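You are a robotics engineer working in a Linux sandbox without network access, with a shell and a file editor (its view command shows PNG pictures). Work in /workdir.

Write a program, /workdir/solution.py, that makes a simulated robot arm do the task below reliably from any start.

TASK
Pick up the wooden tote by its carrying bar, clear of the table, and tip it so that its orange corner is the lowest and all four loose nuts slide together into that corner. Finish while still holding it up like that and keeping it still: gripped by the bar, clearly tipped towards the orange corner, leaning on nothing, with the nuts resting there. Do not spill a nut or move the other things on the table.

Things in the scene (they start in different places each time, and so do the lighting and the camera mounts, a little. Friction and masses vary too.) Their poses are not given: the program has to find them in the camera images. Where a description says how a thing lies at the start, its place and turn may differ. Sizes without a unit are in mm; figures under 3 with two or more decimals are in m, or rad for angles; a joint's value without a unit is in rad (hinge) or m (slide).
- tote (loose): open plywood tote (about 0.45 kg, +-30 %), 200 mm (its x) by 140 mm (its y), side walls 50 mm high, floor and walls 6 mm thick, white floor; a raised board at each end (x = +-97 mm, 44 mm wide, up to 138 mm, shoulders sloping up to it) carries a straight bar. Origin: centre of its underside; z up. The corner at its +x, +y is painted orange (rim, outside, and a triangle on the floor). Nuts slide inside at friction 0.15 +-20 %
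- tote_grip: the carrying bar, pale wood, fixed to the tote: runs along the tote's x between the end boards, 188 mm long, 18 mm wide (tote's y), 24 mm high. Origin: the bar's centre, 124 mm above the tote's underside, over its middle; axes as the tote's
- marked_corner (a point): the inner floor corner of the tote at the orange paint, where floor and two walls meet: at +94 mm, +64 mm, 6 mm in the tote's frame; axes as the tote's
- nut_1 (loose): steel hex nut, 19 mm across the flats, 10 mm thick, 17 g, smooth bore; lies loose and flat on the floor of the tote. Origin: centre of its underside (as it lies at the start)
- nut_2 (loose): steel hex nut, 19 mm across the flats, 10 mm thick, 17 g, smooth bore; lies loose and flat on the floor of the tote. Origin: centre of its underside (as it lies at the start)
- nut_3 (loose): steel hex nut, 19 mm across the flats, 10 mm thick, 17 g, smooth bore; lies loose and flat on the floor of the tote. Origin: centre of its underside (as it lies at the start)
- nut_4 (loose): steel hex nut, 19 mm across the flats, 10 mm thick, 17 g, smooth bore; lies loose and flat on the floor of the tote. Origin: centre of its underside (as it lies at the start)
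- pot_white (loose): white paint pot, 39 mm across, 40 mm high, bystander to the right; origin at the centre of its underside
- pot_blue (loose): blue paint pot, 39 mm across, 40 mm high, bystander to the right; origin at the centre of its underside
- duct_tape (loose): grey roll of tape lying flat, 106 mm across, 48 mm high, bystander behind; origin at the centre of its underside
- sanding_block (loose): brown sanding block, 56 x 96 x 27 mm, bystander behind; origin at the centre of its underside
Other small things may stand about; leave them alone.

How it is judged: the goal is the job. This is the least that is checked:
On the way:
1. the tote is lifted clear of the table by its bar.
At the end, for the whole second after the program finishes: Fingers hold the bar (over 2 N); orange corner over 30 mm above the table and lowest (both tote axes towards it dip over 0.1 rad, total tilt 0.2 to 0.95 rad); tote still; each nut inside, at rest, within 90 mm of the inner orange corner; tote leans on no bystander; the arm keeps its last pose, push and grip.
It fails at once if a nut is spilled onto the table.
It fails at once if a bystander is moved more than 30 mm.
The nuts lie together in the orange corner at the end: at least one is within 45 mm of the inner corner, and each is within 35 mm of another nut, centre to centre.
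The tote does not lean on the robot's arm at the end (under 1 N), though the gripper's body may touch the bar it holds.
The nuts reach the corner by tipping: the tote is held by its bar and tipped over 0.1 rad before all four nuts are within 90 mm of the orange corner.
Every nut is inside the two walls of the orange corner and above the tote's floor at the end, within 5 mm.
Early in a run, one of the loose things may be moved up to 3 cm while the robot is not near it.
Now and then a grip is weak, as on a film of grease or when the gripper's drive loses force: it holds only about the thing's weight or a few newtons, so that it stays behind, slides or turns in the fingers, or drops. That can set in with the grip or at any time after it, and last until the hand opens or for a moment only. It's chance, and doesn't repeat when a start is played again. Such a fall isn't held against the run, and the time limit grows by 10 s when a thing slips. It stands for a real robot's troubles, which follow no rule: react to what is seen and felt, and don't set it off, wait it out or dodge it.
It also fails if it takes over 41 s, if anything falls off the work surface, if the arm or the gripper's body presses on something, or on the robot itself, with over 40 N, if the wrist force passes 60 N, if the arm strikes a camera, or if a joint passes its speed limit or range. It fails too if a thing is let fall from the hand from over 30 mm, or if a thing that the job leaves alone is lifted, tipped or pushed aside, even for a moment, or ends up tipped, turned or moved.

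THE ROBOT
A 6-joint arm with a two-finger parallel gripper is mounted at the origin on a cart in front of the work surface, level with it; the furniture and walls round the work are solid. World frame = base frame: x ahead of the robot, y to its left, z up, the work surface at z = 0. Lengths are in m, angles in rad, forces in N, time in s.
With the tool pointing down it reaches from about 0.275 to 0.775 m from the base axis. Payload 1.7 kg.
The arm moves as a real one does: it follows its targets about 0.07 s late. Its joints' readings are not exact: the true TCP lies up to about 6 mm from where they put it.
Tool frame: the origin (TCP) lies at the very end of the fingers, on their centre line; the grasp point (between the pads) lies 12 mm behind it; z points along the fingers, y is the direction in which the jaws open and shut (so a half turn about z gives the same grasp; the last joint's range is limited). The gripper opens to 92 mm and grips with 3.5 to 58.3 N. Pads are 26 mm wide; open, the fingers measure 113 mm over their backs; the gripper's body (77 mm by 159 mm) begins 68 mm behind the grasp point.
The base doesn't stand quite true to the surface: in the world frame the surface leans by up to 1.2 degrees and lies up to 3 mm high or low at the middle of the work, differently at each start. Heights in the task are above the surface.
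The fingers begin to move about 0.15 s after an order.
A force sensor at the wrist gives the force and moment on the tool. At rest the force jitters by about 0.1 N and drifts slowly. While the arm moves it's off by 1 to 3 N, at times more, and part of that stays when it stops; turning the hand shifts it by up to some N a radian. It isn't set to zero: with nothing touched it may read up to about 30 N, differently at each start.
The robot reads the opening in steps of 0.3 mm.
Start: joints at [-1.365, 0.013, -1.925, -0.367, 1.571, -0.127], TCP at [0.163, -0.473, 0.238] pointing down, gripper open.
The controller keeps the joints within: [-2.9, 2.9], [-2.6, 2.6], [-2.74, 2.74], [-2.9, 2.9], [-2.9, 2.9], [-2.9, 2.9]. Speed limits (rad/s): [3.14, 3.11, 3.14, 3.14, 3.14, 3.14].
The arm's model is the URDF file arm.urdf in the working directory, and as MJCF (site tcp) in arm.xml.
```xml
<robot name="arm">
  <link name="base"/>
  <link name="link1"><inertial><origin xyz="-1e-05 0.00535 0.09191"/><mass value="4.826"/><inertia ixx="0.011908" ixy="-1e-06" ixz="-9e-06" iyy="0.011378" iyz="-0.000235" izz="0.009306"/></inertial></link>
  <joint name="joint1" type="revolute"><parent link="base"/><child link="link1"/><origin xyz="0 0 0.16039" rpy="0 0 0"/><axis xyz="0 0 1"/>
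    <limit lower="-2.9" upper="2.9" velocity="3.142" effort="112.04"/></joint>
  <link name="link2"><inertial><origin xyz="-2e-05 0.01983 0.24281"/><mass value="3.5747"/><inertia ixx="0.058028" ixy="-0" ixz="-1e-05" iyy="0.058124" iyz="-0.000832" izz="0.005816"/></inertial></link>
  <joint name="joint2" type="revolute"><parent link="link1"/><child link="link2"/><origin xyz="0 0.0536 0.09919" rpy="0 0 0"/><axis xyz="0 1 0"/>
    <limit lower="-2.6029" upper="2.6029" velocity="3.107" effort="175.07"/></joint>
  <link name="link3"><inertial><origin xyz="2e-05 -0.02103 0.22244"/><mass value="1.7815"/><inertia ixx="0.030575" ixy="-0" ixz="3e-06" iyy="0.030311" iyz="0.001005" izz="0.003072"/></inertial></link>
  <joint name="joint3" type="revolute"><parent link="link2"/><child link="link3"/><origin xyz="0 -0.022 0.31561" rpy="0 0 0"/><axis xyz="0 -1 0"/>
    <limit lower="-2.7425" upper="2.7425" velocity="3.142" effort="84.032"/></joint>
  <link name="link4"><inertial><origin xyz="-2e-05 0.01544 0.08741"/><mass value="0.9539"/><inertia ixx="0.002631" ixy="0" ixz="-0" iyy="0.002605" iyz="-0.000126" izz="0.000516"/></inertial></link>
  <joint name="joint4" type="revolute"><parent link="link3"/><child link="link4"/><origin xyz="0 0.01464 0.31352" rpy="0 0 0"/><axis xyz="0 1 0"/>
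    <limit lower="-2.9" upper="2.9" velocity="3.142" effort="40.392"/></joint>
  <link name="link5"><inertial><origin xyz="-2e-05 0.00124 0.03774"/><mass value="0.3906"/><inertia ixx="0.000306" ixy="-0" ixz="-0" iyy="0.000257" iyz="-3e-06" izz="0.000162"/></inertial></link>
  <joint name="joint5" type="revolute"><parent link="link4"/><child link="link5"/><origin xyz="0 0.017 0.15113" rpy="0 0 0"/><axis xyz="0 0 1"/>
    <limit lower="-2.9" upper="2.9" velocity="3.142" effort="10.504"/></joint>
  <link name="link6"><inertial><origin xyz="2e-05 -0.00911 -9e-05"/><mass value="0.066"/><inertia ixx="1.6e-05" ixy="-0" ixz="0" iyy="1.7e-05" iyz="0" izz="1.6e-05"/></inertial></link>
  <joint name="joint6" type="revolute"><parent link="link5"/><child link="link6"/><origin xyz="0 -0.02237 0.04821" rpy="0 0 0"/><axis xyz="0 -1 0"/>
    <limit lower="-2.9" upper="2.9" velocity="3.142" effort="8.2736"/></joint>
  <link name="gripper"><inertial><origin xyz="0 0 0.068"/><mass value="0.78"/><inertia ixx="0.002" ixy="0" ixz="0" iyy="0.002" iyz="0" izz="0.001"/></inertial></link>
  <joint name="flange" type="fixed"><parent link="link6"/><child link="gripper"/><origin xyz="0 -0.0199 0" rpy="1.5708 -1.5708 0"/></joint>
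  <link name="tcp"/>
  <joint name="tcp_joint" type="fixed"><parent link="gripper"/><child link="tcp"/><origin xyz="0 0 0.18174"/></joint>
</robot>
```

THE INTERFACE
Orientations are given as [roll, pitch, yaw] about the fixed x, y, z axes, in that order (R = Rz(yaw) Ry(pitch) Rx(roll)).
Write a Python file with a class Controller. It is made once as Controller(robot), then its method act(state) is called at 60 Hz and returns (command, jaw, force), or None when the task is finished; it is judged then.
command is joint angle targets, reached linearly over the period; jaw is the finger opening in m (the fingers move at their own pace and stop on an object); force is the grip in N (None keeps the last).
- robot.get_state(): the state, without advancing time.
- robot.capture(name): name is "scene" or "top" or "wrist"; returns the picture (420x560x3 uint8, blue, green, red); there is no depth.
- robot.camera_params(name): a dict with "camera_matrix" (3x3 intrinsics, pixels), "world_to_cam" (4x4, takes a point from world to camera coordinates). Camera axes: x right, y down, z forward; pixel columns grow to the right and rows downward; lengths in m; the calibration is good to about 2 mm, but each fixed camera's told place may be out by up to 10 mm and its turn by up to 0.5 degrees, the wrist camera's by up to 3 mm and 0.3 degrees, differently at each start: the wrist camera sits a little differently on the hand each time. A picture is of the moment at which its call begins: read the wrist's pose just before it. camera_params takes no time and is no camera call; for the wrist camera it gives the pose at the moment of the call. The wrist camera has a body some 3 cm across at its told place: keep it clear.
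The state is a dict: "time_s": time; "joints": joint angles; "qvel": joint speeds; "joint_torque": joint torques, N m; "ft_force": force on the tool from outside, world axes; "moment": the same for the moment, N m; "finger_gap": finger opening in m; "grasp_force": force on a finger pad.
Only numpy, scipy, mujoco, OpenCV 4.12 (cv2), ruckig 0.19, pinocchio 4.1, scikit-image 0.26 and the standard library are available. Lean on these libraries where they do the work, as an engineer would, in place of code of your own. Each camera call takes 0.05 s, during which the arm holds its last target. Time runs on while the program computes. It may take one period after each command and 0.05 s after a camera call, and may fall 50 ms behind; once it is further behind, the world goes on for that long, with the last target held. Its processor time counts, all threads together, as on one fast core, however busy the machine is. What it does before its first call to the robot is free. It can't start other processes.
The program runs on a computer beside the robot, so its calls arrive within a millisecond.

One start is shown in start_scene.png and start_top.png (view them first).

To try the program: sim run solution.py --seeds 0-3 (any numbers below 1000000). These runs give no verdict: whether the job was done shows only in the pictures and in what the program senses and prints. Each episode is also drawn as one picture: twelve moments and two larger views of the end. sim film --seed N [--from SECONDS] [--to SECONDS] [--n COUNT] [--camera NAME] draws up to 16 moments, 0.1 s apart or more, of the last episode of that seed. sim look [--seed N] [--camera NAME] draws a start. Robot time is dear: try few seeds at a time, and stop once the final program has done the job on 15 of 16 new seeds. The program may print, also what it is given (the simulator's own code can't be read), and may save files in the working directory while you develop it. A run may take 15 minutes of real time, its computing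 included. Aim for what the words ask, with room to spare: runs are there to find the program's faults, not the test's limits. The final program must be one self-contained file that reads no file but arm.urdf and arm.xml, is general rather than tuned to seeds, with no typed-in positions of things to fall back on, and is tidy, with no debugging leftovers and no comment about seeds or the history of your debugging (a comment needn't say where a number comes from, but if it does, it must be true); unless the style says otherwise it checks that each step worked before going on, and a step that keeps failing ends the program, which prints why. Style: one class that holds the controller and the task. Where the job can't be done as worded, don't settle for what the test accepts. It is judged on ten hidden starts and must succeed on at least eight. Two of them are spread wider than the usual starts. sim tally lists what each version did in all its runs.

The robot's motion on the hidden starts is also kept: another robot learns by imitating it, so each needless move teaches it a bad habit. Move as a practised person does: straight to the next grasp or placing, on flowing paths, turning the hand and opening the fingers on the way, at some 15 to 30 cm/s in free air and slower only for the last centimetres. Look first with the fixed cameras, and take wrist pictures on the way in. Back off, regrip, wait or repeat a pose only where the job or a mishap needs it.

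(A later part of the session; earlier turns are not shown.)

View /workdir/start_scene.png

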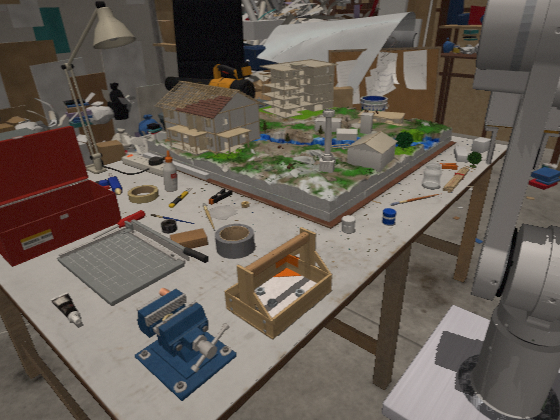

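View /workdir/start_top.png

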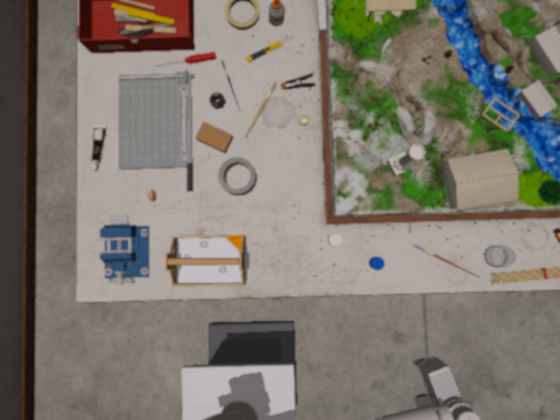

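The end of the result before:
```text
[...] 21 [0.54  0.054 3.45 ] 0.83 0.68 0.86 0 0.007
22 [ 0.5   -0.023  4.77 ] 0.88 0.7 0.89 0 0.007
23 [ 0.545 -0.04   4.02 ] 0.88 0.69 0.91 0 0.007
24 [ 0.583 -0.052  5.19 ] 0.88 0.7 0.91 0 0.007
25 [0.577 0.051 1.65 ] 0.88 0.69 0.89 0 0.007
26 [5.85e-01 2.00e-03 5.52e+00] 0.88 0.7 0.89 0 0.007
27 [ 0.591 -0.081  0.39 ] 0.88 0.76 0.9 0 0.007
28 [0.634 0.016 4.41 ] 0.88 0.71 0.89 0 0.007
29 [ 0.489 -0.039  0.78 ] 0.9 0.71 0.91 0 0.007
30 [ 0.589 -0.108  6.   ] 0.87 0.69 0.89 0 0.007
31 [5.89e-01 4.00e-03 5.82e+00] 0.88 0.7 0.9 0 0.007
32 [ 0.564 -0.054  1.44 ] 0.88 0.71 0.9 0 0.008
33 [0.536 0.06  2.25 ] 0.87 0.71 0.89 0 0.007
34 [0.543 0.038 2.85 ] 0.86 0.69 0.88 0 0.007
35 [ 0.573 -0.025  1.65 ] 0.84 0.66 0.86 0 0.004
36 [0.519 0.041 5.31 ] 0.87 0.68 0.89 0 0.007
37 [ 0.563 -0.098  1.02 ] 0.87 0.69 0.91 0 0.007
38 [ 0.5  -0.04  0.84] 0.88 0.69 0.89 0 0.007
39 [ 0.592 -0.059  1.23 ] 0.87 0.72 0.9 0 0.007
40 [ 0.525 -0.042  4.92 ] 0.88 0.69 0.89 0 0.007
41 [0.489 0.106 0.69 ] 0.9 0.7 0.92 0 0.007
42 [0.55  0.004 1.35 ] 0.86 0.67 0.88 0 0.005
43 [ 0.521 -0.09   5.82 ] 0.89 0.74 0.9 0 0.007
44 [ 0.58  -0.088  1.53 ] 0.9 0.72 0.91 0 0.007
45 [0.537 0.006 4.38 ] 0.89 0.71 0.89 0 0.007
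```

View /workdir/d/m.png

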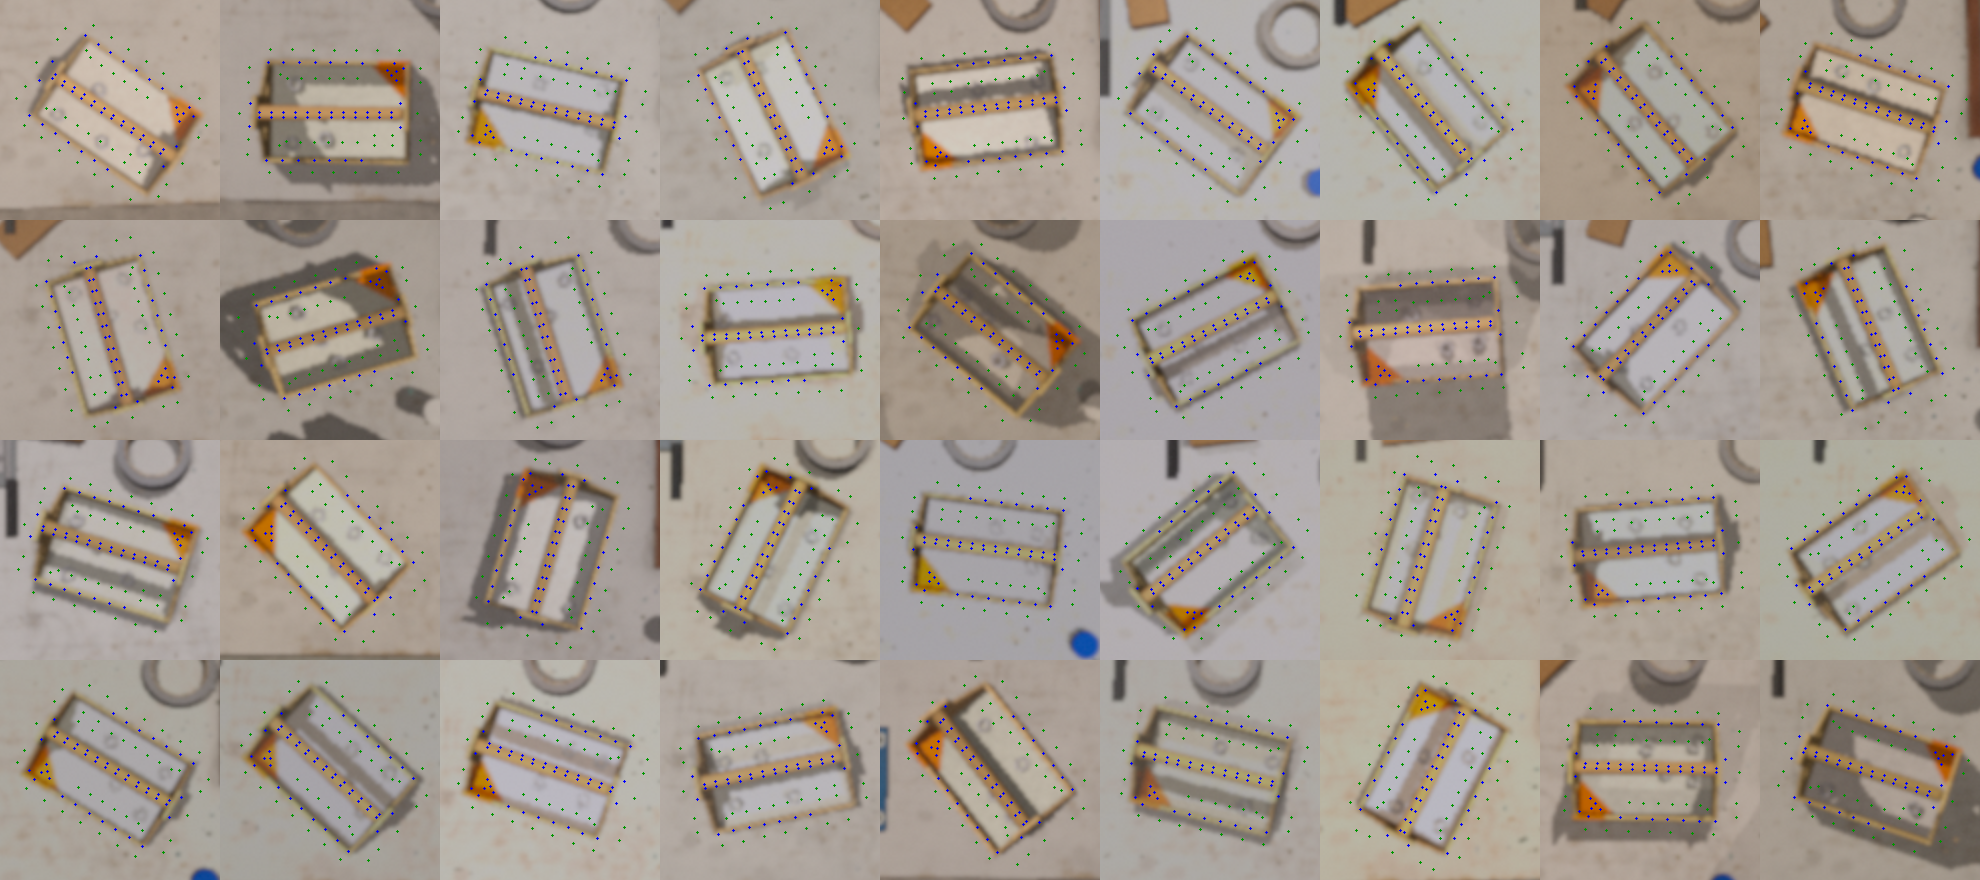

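```bash
cd /workdir; cat > solution.py <<'E'
"""Pick up the tote by its bar and tip it so that the nuts gather in its orange corner.

Poses are 4x4 matrices. The task is a generator that yields once per control period.
"""
from itertools import product

import cv2
import mujoco
import numpy as np
import ruckig
from scipy.spatial.transform import Rotation

DT = 1 / 60

# The tote, in its own frame.
FLOOR_Z = 0.006
CORNER = np.array([0.094, 0.064, FLOOR_Z])
PAINT_CENTRE = np.array([0.084, 0.054, 0.02])
UNDERSIDE = np.array(list(product((-0.1, 0.1), (-0.07, 0.07), (0.0,))))
BOX_CENTRE = np.array([0.0, 0.0, 0.025])
PLAIN, WOOD, ORANGE = 0.0, 1.0, 2.5  # relative warmth of the colours

# The grasp lies off the bar's middle, so that the tipped tote hangs nearly balanced.
GRASP_TCP = np.array([-0.015, 0.0, 0.104])
JAW_OPEN, JAW_READY = 0.092, 0.055
GRIP_FORCE = 45.0
BAR_GAP = (0.013, 0.024)
APPROACH_HEIGHT = 0.125

TILT = 0.56  # about 0.39 rad along each wall, twice the nuts' friction angle
CORNER_HEIGHT = 0.065
JOINT_LIMITS = np.array([2.7, 2.4, 2.58, 2.7, 2.7, 2.4])
ELBOW_MIN_BEND = 0.6
ATTEMPTS = 4


def pose(position=(0, 0, 0), rotvec=(0, 0, 0)):
    """A pose, or a stack of poses, from positions and rotation vectors."""
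    position, rotvec = np.broadcast_arrays(np.asarray(position, float), np.asarray(rotvec, float))
    T = np.zeros(position.shape[:-1] + (4, 4))
    T[..., :3, :3] = Rotation.from_rotvec(rotvec.copy()).as_matrix()
    T[..., :3, 3] = position
    T[..., 3, 3] = 1
    return T


def apply(T, points):
    return points @ T[:3, :3].T + T[:3, 3]


def project(camera, points):
    h = apply(camera, points)
    return h[..., :2] / h[..., 2:]


def rotvec_of(T):
    return Rotation.from_matrix(T[:3, :3]).as_rotvec()


def grid(xs, ys, zs):
    return np.stack(np.meshgrid(xs, ys, zs), -1).reshape(-1, 3).astype(float)


def span(half, count):
    return np.linspace(-half, half, count)


def ease(s, start=0.0, end=1.0):
    """Rises smoothly from 0 to 1 as s goes from start to end."""
    u = np.clip((s - start) / (end - start), 0, 1)
    return u * u * (3 - 2 * u)


def sample(image, pixels):
    """Image values at an (n, m, 2) array of pixels; NaN outside the image."""
    return cv2.remap(image, np.float32(pixels), None, cv2.INTER_LINEAR,
                     borderMode=cv2.BORDER_CONSTANT, borderValue=np.nan)


class Controller:
    def __init__(self, robot):
        cv2.setNumThreads(1)
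        self.robot = robot
        self.arm = mujoco.MjModel.from_xml_path("arm.xml")
        self.arm_data = mujoco.MjData(self.arm)
        self._build_tote_model()
        self.state = robot.get_state()
        self.q = np.array(self.state["joints"])
        self.jaw = JAW_OPEN
        self.steps = self._task()

    def act(self, state):
        self.state = state
        try:
            next(self.steps)
        except StopIteration as end:
            print(end.value)
            return None
        return self.q, self.jaw, GRIP_FORCE

    # ---------------------------------------------------------------- task

    def _task(self):
        tote = self._find_from_top()
        grasp, turn, shift = self._plan(tote)
        tote = yield from self._approach(tote, grasp)
        yield from self._close()
        yield from self._follow(lambda s: self._tipping(tote, turn, shift, s) @ grasp, 0.4, 1.5, 1.0)
        yield from self._wait(0.4)
        self._find_in_hand(grasp)
        return "done"

    def _approach(self, tote, grasp):
        """Sweep onto the bar, correcting by wrist pictures. Returns the tote's pose, or None."""
        path, length = self._arc(tote @ grasp)
        origin = (tote @ grasp)[:3, 3]
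        corrections = []  # (step, shift, turn), each blended in over half a second
        looks = [0.125, 0.06]  # distances from the grasp at which a picture may be taken
        seen = False
        for step, s in enumerate(self._progress(0.28 / length, 0.7 / length, 0.28 / length,
                                                lambda: not looks and not seen)):
            hand = path(s)
            for since, shift, turn in corrections:
                share = ease((step - since) * DT, 0, 0.5)
                hand[:3, :3] = Rotation.from_rotvec(share * turn).as_matrix() @ hand[:3, :3]
                hand[:3, 3] += share * shift
            self._command(hand)
            yield
            if looks and (1 - s) * length < looks[0]:
                looks.pop(0)
                found = self._find_from_wrist(tote)
                if found is not None:
                    shift = (found @ grasp - tote @ grasp)[:3, 3]
                    corrections.append((step, shift, rotvec_of(found @ np.linalg.inv(tote))))
                    tote, seen = found, True
                    if np.linalg.norm(shift) < 0.02:
                        looks.clear()
                        self.jaw = JAW_READY
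        return tote if seen else None

    def _close(self):
        """Close the fingers. True if they have come to rest on the bar."""
        self.jaw = 0.0
        firm = 0
        for _ in range(round(1.5 / DT)):
            yield
            firm = firm + 1 if self._holding() else 0
            if firm * DT > 0.12:
                return True
        return False

    def _holding(self):
        return BAR_GAP[0] < self.state["finger_gap"] < BAR_GAP[1] and self.state["grasp_force"] > 2

    # ------------------------------------------------------------ planning

    def _plan(self, tote):
        """Choose the grasp, and the least turn and shift of the tote with which the arm can tip it."""
        outward = np.append(tote[:2, 3] / np.linalg.norm(tote[:2, 3]), 0)
        options = []
        for heading, lean in product((0, np.pi), (0, -0.2, -0.35)):
            grasp = (pose(GRASP_TCP + (0, 0, 0.02), (0, lean, 0)) @ pose((0, 0, -0.02), (0, 0, heading))
                     @ pose(rotvec=(np.pi, 0, 0)))
            q = self._reach(tote @ grasp)
            if q is None:
                continue
            effort = 0.3 * abs(q[5] - self.q[5]) + (0.4 if heading else 0) + abs(lean)
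            for turn, shift in product(span(0.6, 7), span(0.09, 7)):
                options.append((effort + 2 * abs(turn) + (20 if shift > 0 else 12) * abs(shift),
                                grasp, turn, shift * outward))
        for _, grasp, turn, shift in sorted(options, key=lambda option: option[0]):
            if all(self._reach(self._tipping(tote, turn, shift, s) @ grasp) is not None for s in (1, 0.6)):
                return grasp, turn, shift
        return None

    @staticmethod
    def _tipping(tote, turn, shift, s):
        """The tote's pose at share s of one flowing lift and tip above its place on the table."""
        centre = apply(tote, BOX_CENTRE)
        yaw = np.arctan2(tote[1, 0], tote[0, 0])
        upright = pose(centre, (0, 0, yaw))
        unlevel = rotvec_of(np.linalg.inv(upright) @ tote)
        tip, carry = ease(s, 0.15, 1), ease(s, 0.3, 1)
        tilt = tip * TILT * np.array([-1, 1, 0]) / np.sqrt(2) + (1 - tip) * unlevel
        T = pose(centre + carry * shift, (0, 0, yaw + carry * turn)) @ pose(rotvec=tilt) @ pose(-BOX_CENTRE)
        lowest = apply(tote, UNDERSIDE)[:, 2].min() + CORNER_HEIGHT * np.sin(np.pi / 2 * min(s / 0.35, 1))
        T[2, 3] += lowest - apply(T, UNDERSIDE)[:, 2].min()
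        return T

    def _arc(self, goal):
        """A path, by share of its length, that curves into the goal along the fingers; and its length."""
        start = self._fk(self.q)
        p0, p3 = start[:3, 3], goal[:3, 3]
        p2 = p3 - min(APPROACH_HEIGHT, 0.7 * np.linalg.norm(p3 - p0)) * goal[:3, 2]
        p1 = p0 + 0.85 * (p2 - p0)
        t = np.linspace(0, 1, 400)[:, None]
        curve = (1 - t) ** 3 * p0 + 3 * (1 - t) ** 2 * t * p1 + 3 * (1 - t) * t ** 2 * p2 + t ** 3 * p3
        along = np.append(0, np.cumsum(np.linalg.norm(np.diff(curve, axis=0), axis=1)))
        length = along[-1]
        change = self._ik(goal, self._posture(goal))[0] - self.q
        spin = np.array([0, 0, change[0] - change[5]])  # the way round that the last joint allows
        lean = rotvec_of(goal @ np.linalg.inv(pose(rotvec=spin) @ start))

        def path(s):
            turned = ease(s, 0, max(1 - 0.08 / length, 0.5))
            T = pose(rotvec=turned * lean) @ pose(rotvec=turned * spin) @ start
            T[:3, 3] = [np.interp(s * length, along, axis) for axis in curve.T]
            return T

        return path, length

    # -------------------------------------------------------------- motion

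    @staticmethod
    def _progress(speed, acceleration, braking, stop):
        """Jerk-limited progress from 0 to 1, one value a period; brakes early once stop() is true."""
        timer, now, then = ruckig.Ruckig(1, DT), ruckig.InputParameter(1), ruckig.OutputParameter(1)
        now.current_position, now.target_position = [0.0], [1.0]
        now.max_velocity, now.max_jerk = [speed], [6 * acceleration]
        now.max_acceleration, now.min_acceleration = [acceleration], [-braking]
        working = True
        while working:
            if stop():
                now.control_interface = ruckig.ControlInterface.Velocity
                now.min_acceleration, now.max_jerk = [-2 * acceleration], [40 * acceleration]
            working = timer.update(now, then) == ruckig.Result.Working
            then.pass_to_input(now)
            yield min(then.new_position[0], 1.0)

    def _follow(self, path, speed, acceleration, braking, stop=lambda: False):
        for s in self._progress(speed, acceleration, braking, stop):
            self._command(path(s))
            yield

    @staticmethod
    def _wait(seconds):
        for _ in range(round(seconds / DT)):
            yield

    def _command(self, hand):
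        q, solved = self._ik(hand, self.q)
        if solved:
            self.q = self.q + np.clip(q - self.q, -2.5 * DT, 2.5 * DT)

    def _fk(self, q):
        self.arm_data.qpos[:] = q
        mujoco.mj_kinematics(self.arm, self.arm_data)
        T = np.eye(4)
        T[:3, :3], T[:3, 3] = self.arm_data.site_xmat[0].reshape(3, 3), self.arm_data.site_xpos[0]
        return T

    def _ik(self, goal, q):
        """Damped Newton steps from q. Returns the joints and whether they reach the goal."""
        J = np.zeros((6, 6))
        for _ in range(15):
            T = self._fk(q)
            error = np.append(goal[:3, 3] - T[:3, 3], cv2.Rodrigues(goal[:3, :3] @ T[:3, :3].T)[0])
            if np.linalg.norm(error) < 2e-5:
                return q, True
            mujoco.mj_comPos(self.arm, self.arm_data)
            mujoco.mj_jacSite(self.arm, self.arm_data, J[:3], J[3:], 0)
            step = J.T @ np.linalg.solve(J @ J.T + 1e-5 * np.eye(6), error)
            q = q + step / max(1, np.abs(step).max() / 0.5)
        return q, False

    @staticmethod
    def _posture(hand):
        """Rough elbow-up joints for a hand pointing down, as a start for the solver."""
        bearing = np.arctan2(hand[1, 3], hand[0, 3])
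        twist = bearing - np.arctan2(hand[1, 0], hand[0, 0])
        return np.array([bearing, 0.3, -1.9, -0.6, np.pi / 2, (twist + np.pi) % (2 * np.pi) - np.pi])

    def _reach(self, hand):
        """The joints for a hand pose, or None if it is not comfortably within reach."""
        q, solved = self._ik(hand, self._posture(hand))
        return q if solved and np.all(np.abs(q) < JOINT_LIMITS) and q[2] < -ELBOW_MIN_BEND else None

    # -------------------------------------------------------------- vision

    def _build_tote_model(self):
        """Colour samples for searching, edge points for fitting, and solids for visibility."""
        patches = [
            (WOOD, grid(span(0.085, 12), span(0.003, 2), 0.136)),
            (WOOD, grid(span(0.097, 2), span(0.015, 2), 0.138)),
            (0.7 * WOOD, grid(np.linspace(-0.09, 0.04, 7), span(0.067, 2), 0.05)),
            (PLAIN, grid(np.linspace(-0.08, 0.03, 7), span(0.045, 2), FLOOR_Z)),
            (PLAIN, grid((0.055, 0.08), (-0.05, -0.035), FLOOR_Z)),
            (PLAIN, grid(span(0.09, 7), span(0.085, 2), 0.04)),
            (PLAIN, grid(span(0.12, 2), (-0.06, -0.04, 0.04, 0.06), 0.04)),
            (PLAIN, grid(span(0.118, 2), 0, 0.12)),
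            (ORANGE, np.array([(0.085, 0.055, FLOOR_Z), (0.072, 0.056, FLOOR_Z), (0.086, 0.042, FLOOR_Z),
                               (0.079, 0.049, FLOOR_Z), (0.085, 0.067, 0.05), (0.097, 0.06, 0.05)]))]
        self.patch_points = np.vstack([points for _, points in patches])
        self.patch_warmth = np.concatenate([[warmth] * len(points) for warmth, points in patches])

        lengthwise = span(0.085, 18)
        edges = [
            (0, grid(lengthwise, span(0.009, 2), (0.114, 0.134))),
            (0, grid(lengthwise, span(0.07, 2), (0.0, 0.05))),
            (0, grid(lengthwise[:13], span(0.064, 2), (FLOOR_Z, 0.05))),
            (1, grid(span(0.1, 2), span(0.018, 7), 0.138)),
            (1, grid(span(0.1, 2), span(0.06, 13), 0.0)),
            (1, grid(-0.094, span(0.056, 17), FLOOR_Z)),
            (1, grid(0.094, span(0.056, 17)[:10], FLOOR_Z)),
            (2, grid((-0.1, -0.094, 0.094, 0.1), span(0.022, 2), (0.115, 0.124, 0.133)))]
        self.edge_points = np.vstack([points for _, points in edges])
        self.edge_axes = np.vstack([np.tile(np.eye(3)[axis], (len(points), 1)) for axis, points in edges])

        boxes = [("0 0 .003", ".094 .064 .003"), ("0 0 .124", ".094 .009 .010")]  # the floor comes first
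        for sign in "+-":
            boxes += [(f"0 {sign}.067 .025", ".1 .003 .025"), (f"{sign}.097 0 .025", ".003 .07 .025"),
                      (f"{sign}.097 0 .069", ".003 .022 .069")]
        geoms = "".join(f'<geom type="box" pos="{centre}" size="{half}"/>' for centre, half in boxes)
        self.solids = mujoco.MjModel.from_xml_string(f"<mujoco><worldbody>{geoms}</worldbody></mujoco>")
        self.solids_data = mujoco.MjData(self.solids)
        mujoco.mj_forward(self.solids, self.solids_data)

    def _solid_at(self, camera, pixels):
        """What the model shows at each pixel: -1 background, 0 floor, above 0 wood."""
        back = np.linalg.inv(camera[:, :3])
        eye, hit, solids = -back @ camera[:, 3], np.zeros(1, np.int32), []
        for ray in np.c_[pixels, np.ones(len(pixels))] @ back.T:
            mujoco.mj_ray(self.solids, self.solids_data, eye, ray, None, 1, -1, hit)
            solids.append(hit[0])
        return np.array(solids)

    def _look(self, name):
        """Returns the 3x4 camera, the picture, and its warmth (red over blue; NaN on the hand)."""
        params, state = self.robot.camera_params(name), self.robot.get_state()
        picture = np.float32(self.robot.capture(name))
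        camera = np.asarray(params["camera_matrix"]) @ np.asarray(params["world_to_cam"])[:3]
        blue, red = picture[..., 0], picture[..., 2]
        warmth = (red - blue) / (red + blue + 20)
        if name == "wrist":
            from_hand = camera @ self._fk(state["joints"])
            finger = state["finger_gap"] / 2 + np.array([-0.003, 0.014])
            for box in (grid(span(0.017, 2), finger, (-0.08, 0.003)), grid(span(0.017, 2), -finger, (-0.08, 0.003)),
                        grid((-0.04, 0.016), span(0.08, 2), -0.075)):
                cv2.fillConvexPoly(warmth, cv2.convexHull(np.int32(project(from_hand, box))), np.nan)
        return camera, picture, warmth

    def _best_match(self, camera, warmth, candidates, blur):
        """The candidate pose whose expected colours correlate best with the picture, and how well."""
        cameras = np.float32(camera @ candidates)
        h = cameras[:, :, :3] @ np.float32(self.patch_points.T) + cameras[:, :, 3:]
        seen = sample(cv2.blur(warmth, (blur, blur)), np.stack([h[:, 0] / h[:, 2], h[:, 1] / h[:, 2]], -1))
        valid = np.isfinite(seen)
        count = np.maximum(valid.sum(1, keepdims=True), 1)
        seen, expected = np.where(valid, seen, 0), valid * np.float32(self.patch_warmth)
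        seen, expected = (valid * (a - a.sum(1, keepdims=True) / count) for a in (seen, expected))
        score = (seen * expected).sum(1) / ((np.linalg.norm(seen, axis=1) + 0.1)
                                            * (np.linalg.norm(expected, axis=1) + 0.1))
        score[valid.mean(1) < 0.4] = 0
        return candidates[score.argmax()], score.max()

    @staticmethod
    def _moved_on_table(tote, reach, count, turn, turns):
        moves = grid(span(reach, count), span(reach, count), span(turn, turns))
        return tote @ pose(moves * (1, 1, 0), moves * (0, 0, 1))

    def _find_from_top(self):
        """Try every heading about each warm spot within reach. Returns the tote's pose, or None."""
        camera, _, warmth = self._look("top")
        smooth = cv2.GaussianBlur(warmth, (0, 0), 2.5)
        rows, cols = np.nonzero((smooth == cv2.dilate(smooth, np.ones((15, 15)))) & (smooth > 0.2))
        plane = (camera @ pose((0, 0, PAINT_CENTRE[2])))[:, [0, 1, 3]]
        spots = np.linalg.solve(plane, np.array([cols, rows, np.ones(len(rows))])).T
        spots = (spots / spots[:, 2:] * (1, 1, PAINT_CENTRE[2]))[np.argsort(-smooth[rows, cols])]
        spots = spots[np.linalg.norm(spots, axis=1) < 0.95][:8]
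        if not len(spots):
            return None
        headings = pose(rotvec=grid(0, 0, span(np.pi, 105))) @ pose(-PAINT_CENTRE)
        tote, _ = self._best_match(camera, warmth, (pose(spots)[:, None] @ headings).reshape(-1, 4, 4), 5)
        tote, score = self._best_match(camera, warmth, self._moved_on_table(tote, 0.012, 9, 0.12, 9), 3)
        return tote if score > 0.7 else None

    def _find_from_wrist(self, tote):
        """The pose of the tote standing near where it was last seen, or None."""
        camera, _, warmth = self._look("wrist")
        tote, _ = self._best_match(camera, warmth, self._moved_on_table(tote, 0.056, 15, 0.4, 9), 11)
        tote, _ = self._best_match(camera, warmth, self._moved_on_table(tote, 0.009, 7, 0.09, 7), 5)
        return self._fit_edges(camera, warmth, tote, 0.02)

    def _find_in_hand(self, grasp):
        """The pose of the held tote, which may have turned or slid between the pads, or None."""
        tote = self._fk(self.state["joints"]) @ np.linalg.inv(grasp)
        camera, picture, warmth = self._look("wrist")
        moves = grid(span(0.024, 7), span(0.6, 25), (-0.016, -0.008, 0))
        pivot = GRASP_TCP + (0, 0, 0.02)
        candidates = tote @ pose(pivot + moves * (1, 0, 1), moves * (0, 1, 0)) @ pose(-pivot)
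        tote, _ = self._best_match(camera, warmth, candidates, 7)
        return self._fit_edges(camera, warmth, tote, 0.2)

    def _fit_edges(self, camera, warmth, guess, tilt_doubt):
        """Refine a pose on the borders between wood and plain colour. None if too few agree."""
        tote = guess
        stiffness = 1 / np.array([0.02, 0.02, 0.01, tilt_doubt, tilt_doubt, 0.2])
        for reach in (14, 8, 4):
            view = camera @ tote
            pixels = project(view, self.edge_points)
            normals = (project(view, self.edge_points + 0.001 * self.edge_axes) - pixels)[:, ::-1] * (1, -1)
            normals /= np.linalg.norm(normals, axis=1, keepdims=True)
            wood_side = (1 * (self._solid_at(view, pixels + 0.3 * normals) > 0)
                         - (self._solid_at(view, pixels - 0.3 * normals) > 0))
            normals *= wood_side[:, None]
            offsets = np.arange(-reach - 1.5, reach + 1.6, 0.5)
            profiles = sample(warmth, pixels[:, None] + offsets[:, None] * normals[:, None])
            usable = (wood_side != 0) & np.isfinite(profiles).all(1)
            if usable.sum() < 25:
                return None
            points, pixels, normals, profiles = (a[usable] for a in (self.edge_points, pixels, normals, profiles))
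            rise = cv2.filter2D(profiles, -1, np.array([[-1, -1, -1, 0, 1, 1, 1]]) / 3)[:, 3:-3]
            found = pixels + offsets[3:-3][rise.argmax(1), None] * normals
            clear = rise.max(1) > 0.04
            for _ in range(4):
                misses = np.array([((found - project(camera @ tote @ nudge, points)) * normals).sum(1)
                                   for nudge in pose(*np.hsplit(1e-5 * np.eye(7, 6), 2))])
                miss, slope = misses[6], (misses[6] - misses[:6]).T / 1e-5
                weight = clear / np.sqrt(1 + (4 * miss / reach) ** 4)
                drift = np.linalg.inv(guess) @ tote
                step = np.linalg.lstsq(np.vstack([weight[:, None] * slope, np.diag(stiffness)]),
                                       np.append(weight * miss, -stiffness * np.append(drift[:3, 3], rotvec_of(drift))),
                                       rcond=None)[0]
                tote = tote @ pose(step[:3], step[3:])
        self.dbg = (points, found, miss, clear, tote)
        return tote if np.mean(clear & (np.abs(miss) < 2)) > 0.6 else None
E
cat > devtail.py <<'E'

import pickle as _p, time as _t
_Base=Controller
class Controller(_Base):
    def __init__(s,robot):
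        s.L={'looks':[],'ticks':[]}; super().__init__(robot)
        s.tag='%d'%(abs(robot.camera_params('top')['world_to_cam'][0,3])*1e7); print('tag',s.tag)
    def _look(s,name):
        st=s.robot.get_state(); r=super()._look(name); s.L['looks'].append(dict(name=name,st=st,cam=r[0],pic=np.uint8(r[1]),warm=r[2])); return r
    def _fit_edges(s,c,w,g,*a):
        s.dbg=None; r=super()._fit_edges(c,w,g,*a); s.L['looks'][-1].update(guess=g,fit=r,dbg=s.dbg)
        if r is None: print('fit failed at',s.state['time_s'])
        else:
            h=np.linalg.inv(r)@s._fk(s.L['looks'][-1]['st']['joints'])
            print('t %.2f'%s.state['time_s'],'tote',r[:3,3].round(4),'yaw %.2f'%np.arctan2(r[1,0],r[0,0]),'dip',(-np.arcsin(r[2,:2])).round(3),'low %.3f'%apply(r,UNDERSIDE)[:,2].min(),'tcp',h[:3,3].round(4))
        return r
    def _plan(s,t):
        r=super()._plan(t); print('top',t[:2,3].round(4),'yaw %.2f'%np.arctan2(t[1,0],t[0,0]),'plan',r and (r[0][:3,0].round(2),r[1:])); s.L['plan']=r; return r
    def act(s,st):
        r=super().act(st); s.L['ticks'].append((st,s.q.copy(),s.jaw))
        if r is None: _p.dump(s.L,open('/workdir/d/r_%s.pkl'%s.tag,'wb'))
        return r
E
cat > run.sh <<'E'
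cat solution.py devtail.py > dev.py; sim run dev.py --seeds $1 | tee d/out.txt
awk '/^seed/{s=$2; sub(":","",s)} /^ *tag/{system("mv d/r_"$2".pkl d/s"s".pkl")}' d/out.txt
E
time bash run.sh 0-2
```

```text
seed 0: ran (8.37 s)
  peaks (forces smoothed over 0.04 s; joint_speed as a share of its limit): {'wrist_N': 6.1, 'joint_speed': 0.3}
  printed:
    tag 990906
    top [ 0.5415 -0.0345] yaw 0.88 plan (array([1., 0., 0.]), (np.float64(0.0), array([ 0., -0.,  0.])))
    t 2.15 tote [ 0.5422 -0.0315  0.0072] yaw 0.89 dip [-0.005 -0.004] low 0.006 tcp [-0.0911  0.0042  0.203 ]
    t 7.02 tote [ 0.5374 -0.0514  0.1378] yaw 0.82 dip [0.377 0.378] low 0.075 tcp [-0.0049  0.0003  0.1051]
    done
seed 1: ran (8.35 s)
  peaks (forces smoothed over 0.04 s; joint_speed as a share of its limit): {'wrist_N': 5.59, 'joint_speed': 0.38}
  printed:
    tag 1011836
    top [ 0.5964 -0.0967] yaw 1.09 plan (array([1., 0., 0.]), (np.float64(0.0), array([ 0., -0.,  0.])))
    t 2.13 tote [ 0.6069 -0.1057  0.0038] yaw 1.09 dip [ 0.015 -0.003] low 0.002 tcp [-0.0839  0.0437  0.2048]
    t 7.00 tote [ 0.6092 -0.1165  0.1287] yaw 1.01 dip [0.384 0.378] low 0.065 tcp [-0.016  -0.0024  0.105 ]
    done
seed 2: ran (8.1 s)
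  peaks (forces smoothed over 0.04 s; joint_speed as a share of its limit): {'wrist_N': 5.41, 'joint_speed': 0.39}
  printed:
    tag 924839
    top [ 0.4805 -0.1208] yaw -1.90 plan (array([1., 0., 0.]), (np.float64(0.0), array([ 0., -0.,  0.])))
    t 1.88 tote [ 0.4782 -0.1273  0.0026] yaw -1.91 dip [ 0.021 -0.003] low 0.000 tcp [ 0.0405 -0.0279  0.2111]
    t 6.75 tote [ 0.4762 -0.1049  0.1318] yaw -1.99 dip [0.39  0.384] low 0.068 tcp [-3.900e-03  1.000e-04  1.059e-01]
    done
seed 0 drawn, picture: /workdir/pics/film_4_0.png
seed 1 drawn, picture: /workdir/pics/film_4_1.png
seed 2 drawn, picture: /workdir/pics/film_4_2.png
3 run

real	0m15.914s
user	0m0.037s
sys	0m0.016s
```

```bash
cd /workdir; cat > show.py <<'E'
import sys,pickle,cv2,numpy as np
from solution import *
rows=[]
for s in sys.argv[1:]:
    L=pickle.load(open(f'd/s{s}.pkl','rb'))
    for l in L['looks']:
        if l['name']!='wrist':continue
        im=l['pic'].copy(); im[np.isnan(l['warm']),0]=150
        if l.get('dbg'):
            p,f,m,c,T=l['dbg']
            for q,mm,cc in zip(project(l['cam']@T,p),m,c): cv2.circle(im,tuple(int(round(k)) for k in q),1,(0,255,0) if cc and abs(mm)<2 else (0,0,255),-1)
            cv2.putText(im,'%s t%.1f n%d %.2f'%(s,l['st']['time_s'],len(p),np.mean(c&(abs(m)<2))),(5,410),0,.6,(255,255,255))
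        rows.append(im)
while len(rows)%3: rows.append(rows[0]*0)
cv2.imwrite('d/m.png',np.vstack([np.hstack(rows[k:k+3]) for k in range(0,len(rows),3)]))
E
cat > tr.py <<'E'
import sys,pickle,numpy as np,mujoco
np.set_printoptions(precision=3,suppress=True,linewidth=200)
m=mujoco.MjModel.from_xml_path('arm.xml');D=mujoco.MjData(m)
L=pickle.load(open(f'd/s{sys.argv[1]}.pkl','rb'));a,b,n=map(float,sys.argv[2:5])
for st,q,j in L['ticks'][::int(n)]:
    if a<=st['time_s']<=b:
        D.qpos[:]=st['joints'];mujoco.mj_kinematics(m,D)
        print('%.2f'%st['time_s'],D.site_xpos[0],'jaw %.3f gap %.4f gf %.1f'%(j,st['finger_gap'],st['grasp_force']),st['ft_force'].round(1),st['moment'])
E
python3 show.py 0 1 2; python3 tr.py 0 0 9 6
```

View /workdir/d/m.png

View /workdir/pics/film_4_0.png

```text
0.00 [ 0.163 -0.472  0.238] jaw 0.092 gap 0.0919 gf 0.0 [ 3.   5.7 -9.6] [ 0.186 -0.013  0.052]
0.15 [ 0.163 -0.472  0.238] jaw 0.092 gap 0.0919 gf 0.0 [ 3.   5.8 -9.6] [ 0.188 -0.014  0.048]
0.25 [ 0.164 -0.472  0.238] jaw 0.092 gap 0.0919 gf 0.0 [ 2.6  5.1 -9.6] [0.138 0.025 0.053]
0.35 [ 0.168 -0.466  0.237] jaw 0.092 gap 0.0919 gf 0.0 [ 2.5  6.1 -9.1] [0.144 0.031 0.052]
0.45 [ 0.178 -0.454  0.237] jaw 0.092 gap 0.0919 gf 0.0 [ 2.8  5.3 -9.1] [0.15  0.027 0.042]
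0.55 [ 0.192 -0.438  0.237] jaw 0.092 gap 0.0919 gf 0.0 [  2.5   5.7 -10.6] [0.165 0.017 0.049]
0.65 [ 0.21  -0.418  0.237] jaw 0.092 gap 0.0919 gf 0.0 [ 2.4  6.7 -9.4] [ 0.179 -0.004  0.043]
0.75 [ 0.228 -0.397  0.237] jaw 0.092 gap 0.0919 gf 0.0 [ 1.5  5.1 -8.8] [ 0.174 -0.008  0.044]
0.85 [ 0.247 -0.376  0.237] jaw 0.092 gap 0.0919 gf 0.0 [ 2.9  4.8 -9.4] [ 0.165 -0.014  0.038]
0.95 [ 0.265 -0.355  0.236] jaw 0.092 gap 0.0919 gf 0.0 [  2.    4.9 -10.2] [ 0.16 -0.01  0.04]
1.05 [ 0.283 -0.333  0.236] jaw 0.092 gap 0.0919 gf 0.0 [ 2.3  5.8 -9.5] [ 0.147 -0.016  0.03 ]
1.15 [ 0.302 -0.312  0.235] jaw 0.092 gap 0.0919 gf 0.0 [ 2.8  5.7 -9.7] [ 0.13  -0.021  0.024]
1.25 [ 0.32  -0.291  0.234] jaw 0.092 gap 0.0919 gf 0.0 [ 1.8  5.6 -9.5] [ 0.111 -0.027  0.015]
1.35 [ 0.338 -0.269  0.233] jaw 0.092 gap 0.0919 gf 0.0 [  1.6   6.1 -11.1] [ 0.109 -0.035  0.004]
1.45 [ 0.355 -0.248  0.233] jaw 0.092 gap 0.0919 gf 0.0 [ 1.7  4.4 -9.6] [ 0.102 -0.04  -0.002]
1.55 [ 0.373 -0.226  0.231] jaw 0.092 gap 0.0919 gf 0.0 [ 1.7  5.9 -9.6] [ 0.108 -0.05  -0.003]
1.65 [ 0.391 -0.205  0.229] jaw 0.092 gap 0.0919 gf 0.0 [ 2.1  5.9 -8.9] [ 0.095 -0.078 -0.018]
1.75 [ 0.41  -0.184  0.227] jaw 0.092 gap 0.0919 gf 0.0 [  1.8   5.7 -10.1] [ 0.097 -0.076 -0.017]
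1.85 [ 0.428 -0.163  0.224] jaw 0.092 gap 0.0919 gf 0.0 [  2.5   4.7 -10. ] [ 0.084 -0.099 -0.021]
1.95 [ 0.446 -0.142  0.221] jaw 0.092 gap 0.0919 gf 0.0 [  3.    4.8 -10. ] [ 0.1   -0.106 -0.033]
2.05 [ 0.464 -0.121  0.216] jaw 0.092 gap 0.0919 gf 0.0 [ 2.8  4.6 -9.4] [ 0.098 -0.112 -0.029]
2.15 [ 0.482 -0.101  0.21 ] jaw 0.055 gap 0.0919 gf 0.0 [ 1.4  5.3 -9.9] [ 0.115 -0.125 -0.032]
2.30 [ 0.498 -0.082  0.199] jaw 0.055 gap 0.0919 gf 0.0 [ 1.   4.6 -9. ] [ 0.058 -0.071 -0.039]
2.40 [ 0.511 -0.068  0.19 ] jaw 0.055 gap 0.0862 gf 0.0 [ 2.2  4.8 -9.7] [ 0.131 -0.153 -0.042]
2.50 [ 0.521 -0.056  0.175] jaw 0.055 gap 0.0637 gf 0.0 [ 1.9  4.8 -9.8] [ 0.124 -0.166 -0.046]
2.60 [ 0.527 -0.049  0.161] jaw 0.055 gap 0.0559 gf 0.0 [ 1.9  4.4 -9.8] [ 0.12  -0.151 -0.045]
2.70 [ 0.531 -0.046  0.149] jaw 0.055 gap 0.0552 gf 0.0 [  2.    5.1 -10.2] [ 0.102 -0.139 -0.035]
2.80 [ 0.532 -0.045  0.136] jaw 0.055 gap 0.0549 gf 0.0 [  2.4   4.5 -10.3] [ 0.099 -0.131 -0.043]
2.90 [ 0.532 -0.044  0.126] jaw 0.055 gap 0.0549 gf 0.0 [ 2.3  4.2 -9.7] [ 0.102 -0.128 -0.048]
3.00 [ 0.533 -0.044  0.119] jaw 0.055 gap 0.0549 gf 0.0 [ 1.7  3.8 -9.8] [ 0.1   -0.141 -0.041]
3.10 [ 0.533 -0.044  0.114] jaw 0.055 gap 0.0549 gf 0.0 [ 2.3  4.9 -9.8] [ 0.096 -0.132 -0.044]
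3.20 [ 0.533 -0.044  0.112] jaw 0.000 gap 0.0549 gf 0.0 [ 1.8  4.2 -9.9] [ 0.094 -0.131 -0.039]
3.30 [ 0.533 -0.044  0.112] jaw 0.000 gap 0.0549 gf 0.0 [ 2.   4.4 -9.7] [ 0.093 -0.133 -0.041]
3.40 [ 0.533 -0.044  0.112] jaw 0.000 gap 0.0458 gf 0.0 [ 1.9  4.4 -9.6] [ 0.09  -0.133 -0.041]
3.50 [ 0.533 -0.044  0.112] jaw 0.000 gap 0.0218 gf 0.0 [ 2.   4.5 -9.6] [ 0.095 -0.136 -0.046]
3.60 [ 0.533 -0.044  0.112] jaw 0.000 gap 0.0179 gf 45.0 [ 0.3  5.1 -7.8] [ 0.075 -0.059 -0.036]
3.70 [ 0.533 -0.044  0.112] jaw 0.000 gap 0.0179 gf 45.0 [ 0.3  4.9 -7.6] [ 0.048 -0.028 -0.037]
3.80 [ 0.533 -0.044  0.112] jaw 0.000 gap 0.0179 gf 45.0 [ 0.4  4.9 -7.6] [ 0.043 -0.026 -0.038]
3.90 [ 0.532 -0.044  0.112] jaw 0.000 gap 0.0179 gf 45.1 [  3.1   3.6 -11.8] [-0.152 -0.74  -0.055]
4.00 [ 0.529 -0.043  0.116] jaw 0.000 gap 0.0179 gf 45.0 [  0.7   5.2 -16.4] [ 0.075 -0.007 -0.04 ]
4.10 [ 0.53  -0.043  0.128] jaw 0.000 gap 0.0179 gf 45.0 [  2.1   4.2 -14.8] [ 0.078 -0.144 -0.043]
4.20 [ 0.531 -0.043  0.141] jaw 0.000 gap 0.0179 gf 45.0 [  2.3   4.2 -14. ] [ 0.053 -0.131 -0.044]
4.30 [ 0.531 -0.043  0.15 ] jaw 0.000 gap 0.0179 gf 45.0 [  2.    4.3 -14.6] [ 0.048 -0.098 -0.047]
4.40 [ 0.532 -0.043  0.159] jaw 0.000 gap 0.0179 gf 45.0 [  1.4   4.5 -14.6] [ 0.031 -0.108 -0.04 ]
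4.50 [ 0.532 -0.042  0.167] jaw 0.000 gap 0.0179 gf 45.0 [  2.    4.4 -15. ] [ 0.081 -0.083 -0.042]
4.60 [ 0.532 -0.041  0.175] jaw 0.000 gap 0.0179 gf 45.0 [  2.2   4.8 -14.6] [ 0.135 -0.087 -0.041]
4.70 [ 0.532 -0.039  0.181] jaw 0.000 gap 0.0179 gf 45.0 [  1.7   4.3 -14.2] [ 0.197 -0.092 -0.039]
4.80 [ 0.532 -0.037  0.186] jaw 0.000 gap 0.0179 gf 45.0 [  1.8   4.4 -15. ] [ 0.258 -0.097 -0.033]
4.90 [ 0.532 -0.035  0.19 ] jaw 0.000 gap 0.0179 gf 45.0 [  2.1   4.3 -14.8] [ 0.343 -0.062 -0.03 ]
5.00 [ 0.532 -0.032  0.194] jaw 0.000 gap 0.0179 gf 45.0 [  2.    4.2 -14.8] [ 0.412 -0.054 -0.033]
5.10 [ 0.532 -0.029  0.199] jaw 0.000 gap 0.0179 gf 45.0 [  1.3   4.5 -15.3] [ 0.503 -0.04  -0.026]
5.20 [ 0.532 -0.026  0.203] jaw 0.000 gap 0.0179 gf 45.0 [  1.8   3.9 -15.1] [ 0.58  -0.036 -0.022]
5.30 [ 0.532 -0.023  0.207] jaw 0.000 gap 0.0179 gf 45.0 [  2.4   4.4 -15.1] [ 0.663 -0.036 -0.018]
5.40 [ 0.531 -0.019  0.21 ] jaw 0.000 gap 0.0179 gf 45.0 [  1.6   4.8 -15.3] [ 0.734 -0.025 -0.008]
5.50 [ 0.53  -0.016  0.213] jaw 0.000 gap 0.0179 gf 45.0 [  1.5   4.1 -14.8] [ 0.799 -0.023 -0.008]
5.60 [ 0.529 -0.013  0.216] jaw 0.000 gap 0.0179 gf 45.0 [  1.5   4.5 -14.6] [ 0.902  0.004 -0.014]
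5.70 [ 0.529 -0.01   0.218] jaw 0.000 gap 0.0179 gf 45.0 [  2.1   4.9 -15.1] [ 1.082 -0.059  0.014]
5.80 [ 0.529 -0.008  0.221] jaw 0.000 gap 0.0179 gf 45.0 [  2.    4.6 -14.7] [ 1.022  0.026 -0.008]
5.90 [ 0.528 -0.005  0.224] jaw 0.000 gap 0.0179 gf 45.0 [  1.9   4.  -14.3] [ 1.097  0.04  -0.002]
6.00 [ 0.528 -0.003  0.227] jaw 0.000 gap 0.0179 gf 45.0 [  2.4   5.  -14.3] [ 1.165  0.045 -0.001]
6.10 [ 0.528 -0.002  0.229] jaw 0.000 gap 0.0179 gf 45.0 [  2.    5.1 -14.3] [1.195 0.047 0.01 ]
6.20 [ 0.528 -0.001  0.23 ] jaw 0.000 gap 0.0179 gf 45.0 [  2.1   4.6 -14.4] [1.234 0.042 0.01 ]
6.30 [ 0.528 -0.     0.229] jaw 0.000 gap 0.0179 gf 45.0 [  1.7   4.5 -14.7] [1.277 0.052 0.002]
6.40 [0.528 0.    0.229] jaw 0.000 gap 0.0179 gf 45.0 [  1.9   4.5 -14.8] [1.281 0.054 0.004]
6.50 [ 0.528 -0.     0.229] jaw 0.000 gap 0.0179 gf 45.0 [  2.    4.7 -14.5] [ 1.278  0.046 -0.001]
6.60 [ 0.528 -0.     0.229] jaw 0.000 gap 0.0179 gf 45.0 [  2.    4.5 -14.5] [1.268 0.053 0.007]
6.70 [ 0.528 -0.     0.229] jaw 0.000 gap 0.0179 gf 45.0 [  2.    4.6 -14.6] [1.285 0.045 0.009]
6.80 [ 0.528 -0.     0.229] jaw 0.000 gap 0.0179 gf 45.0 [  1.9   4.7 -14.4] [1.276 0.063 0.006]
6.90 [ 0.528 -0.     0.229] jaw 0.000 gap 0.0179 gf 45.0 [  1.7   4.4 -14.4] [1.28  0.055 0.002]
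7.00 [ 0.528 -0.     0.229] jaw 0.000 gap 0.0179 gf 45.0 [  1.9   4.9 -14.6] [1.282 0.051 0.006]
```

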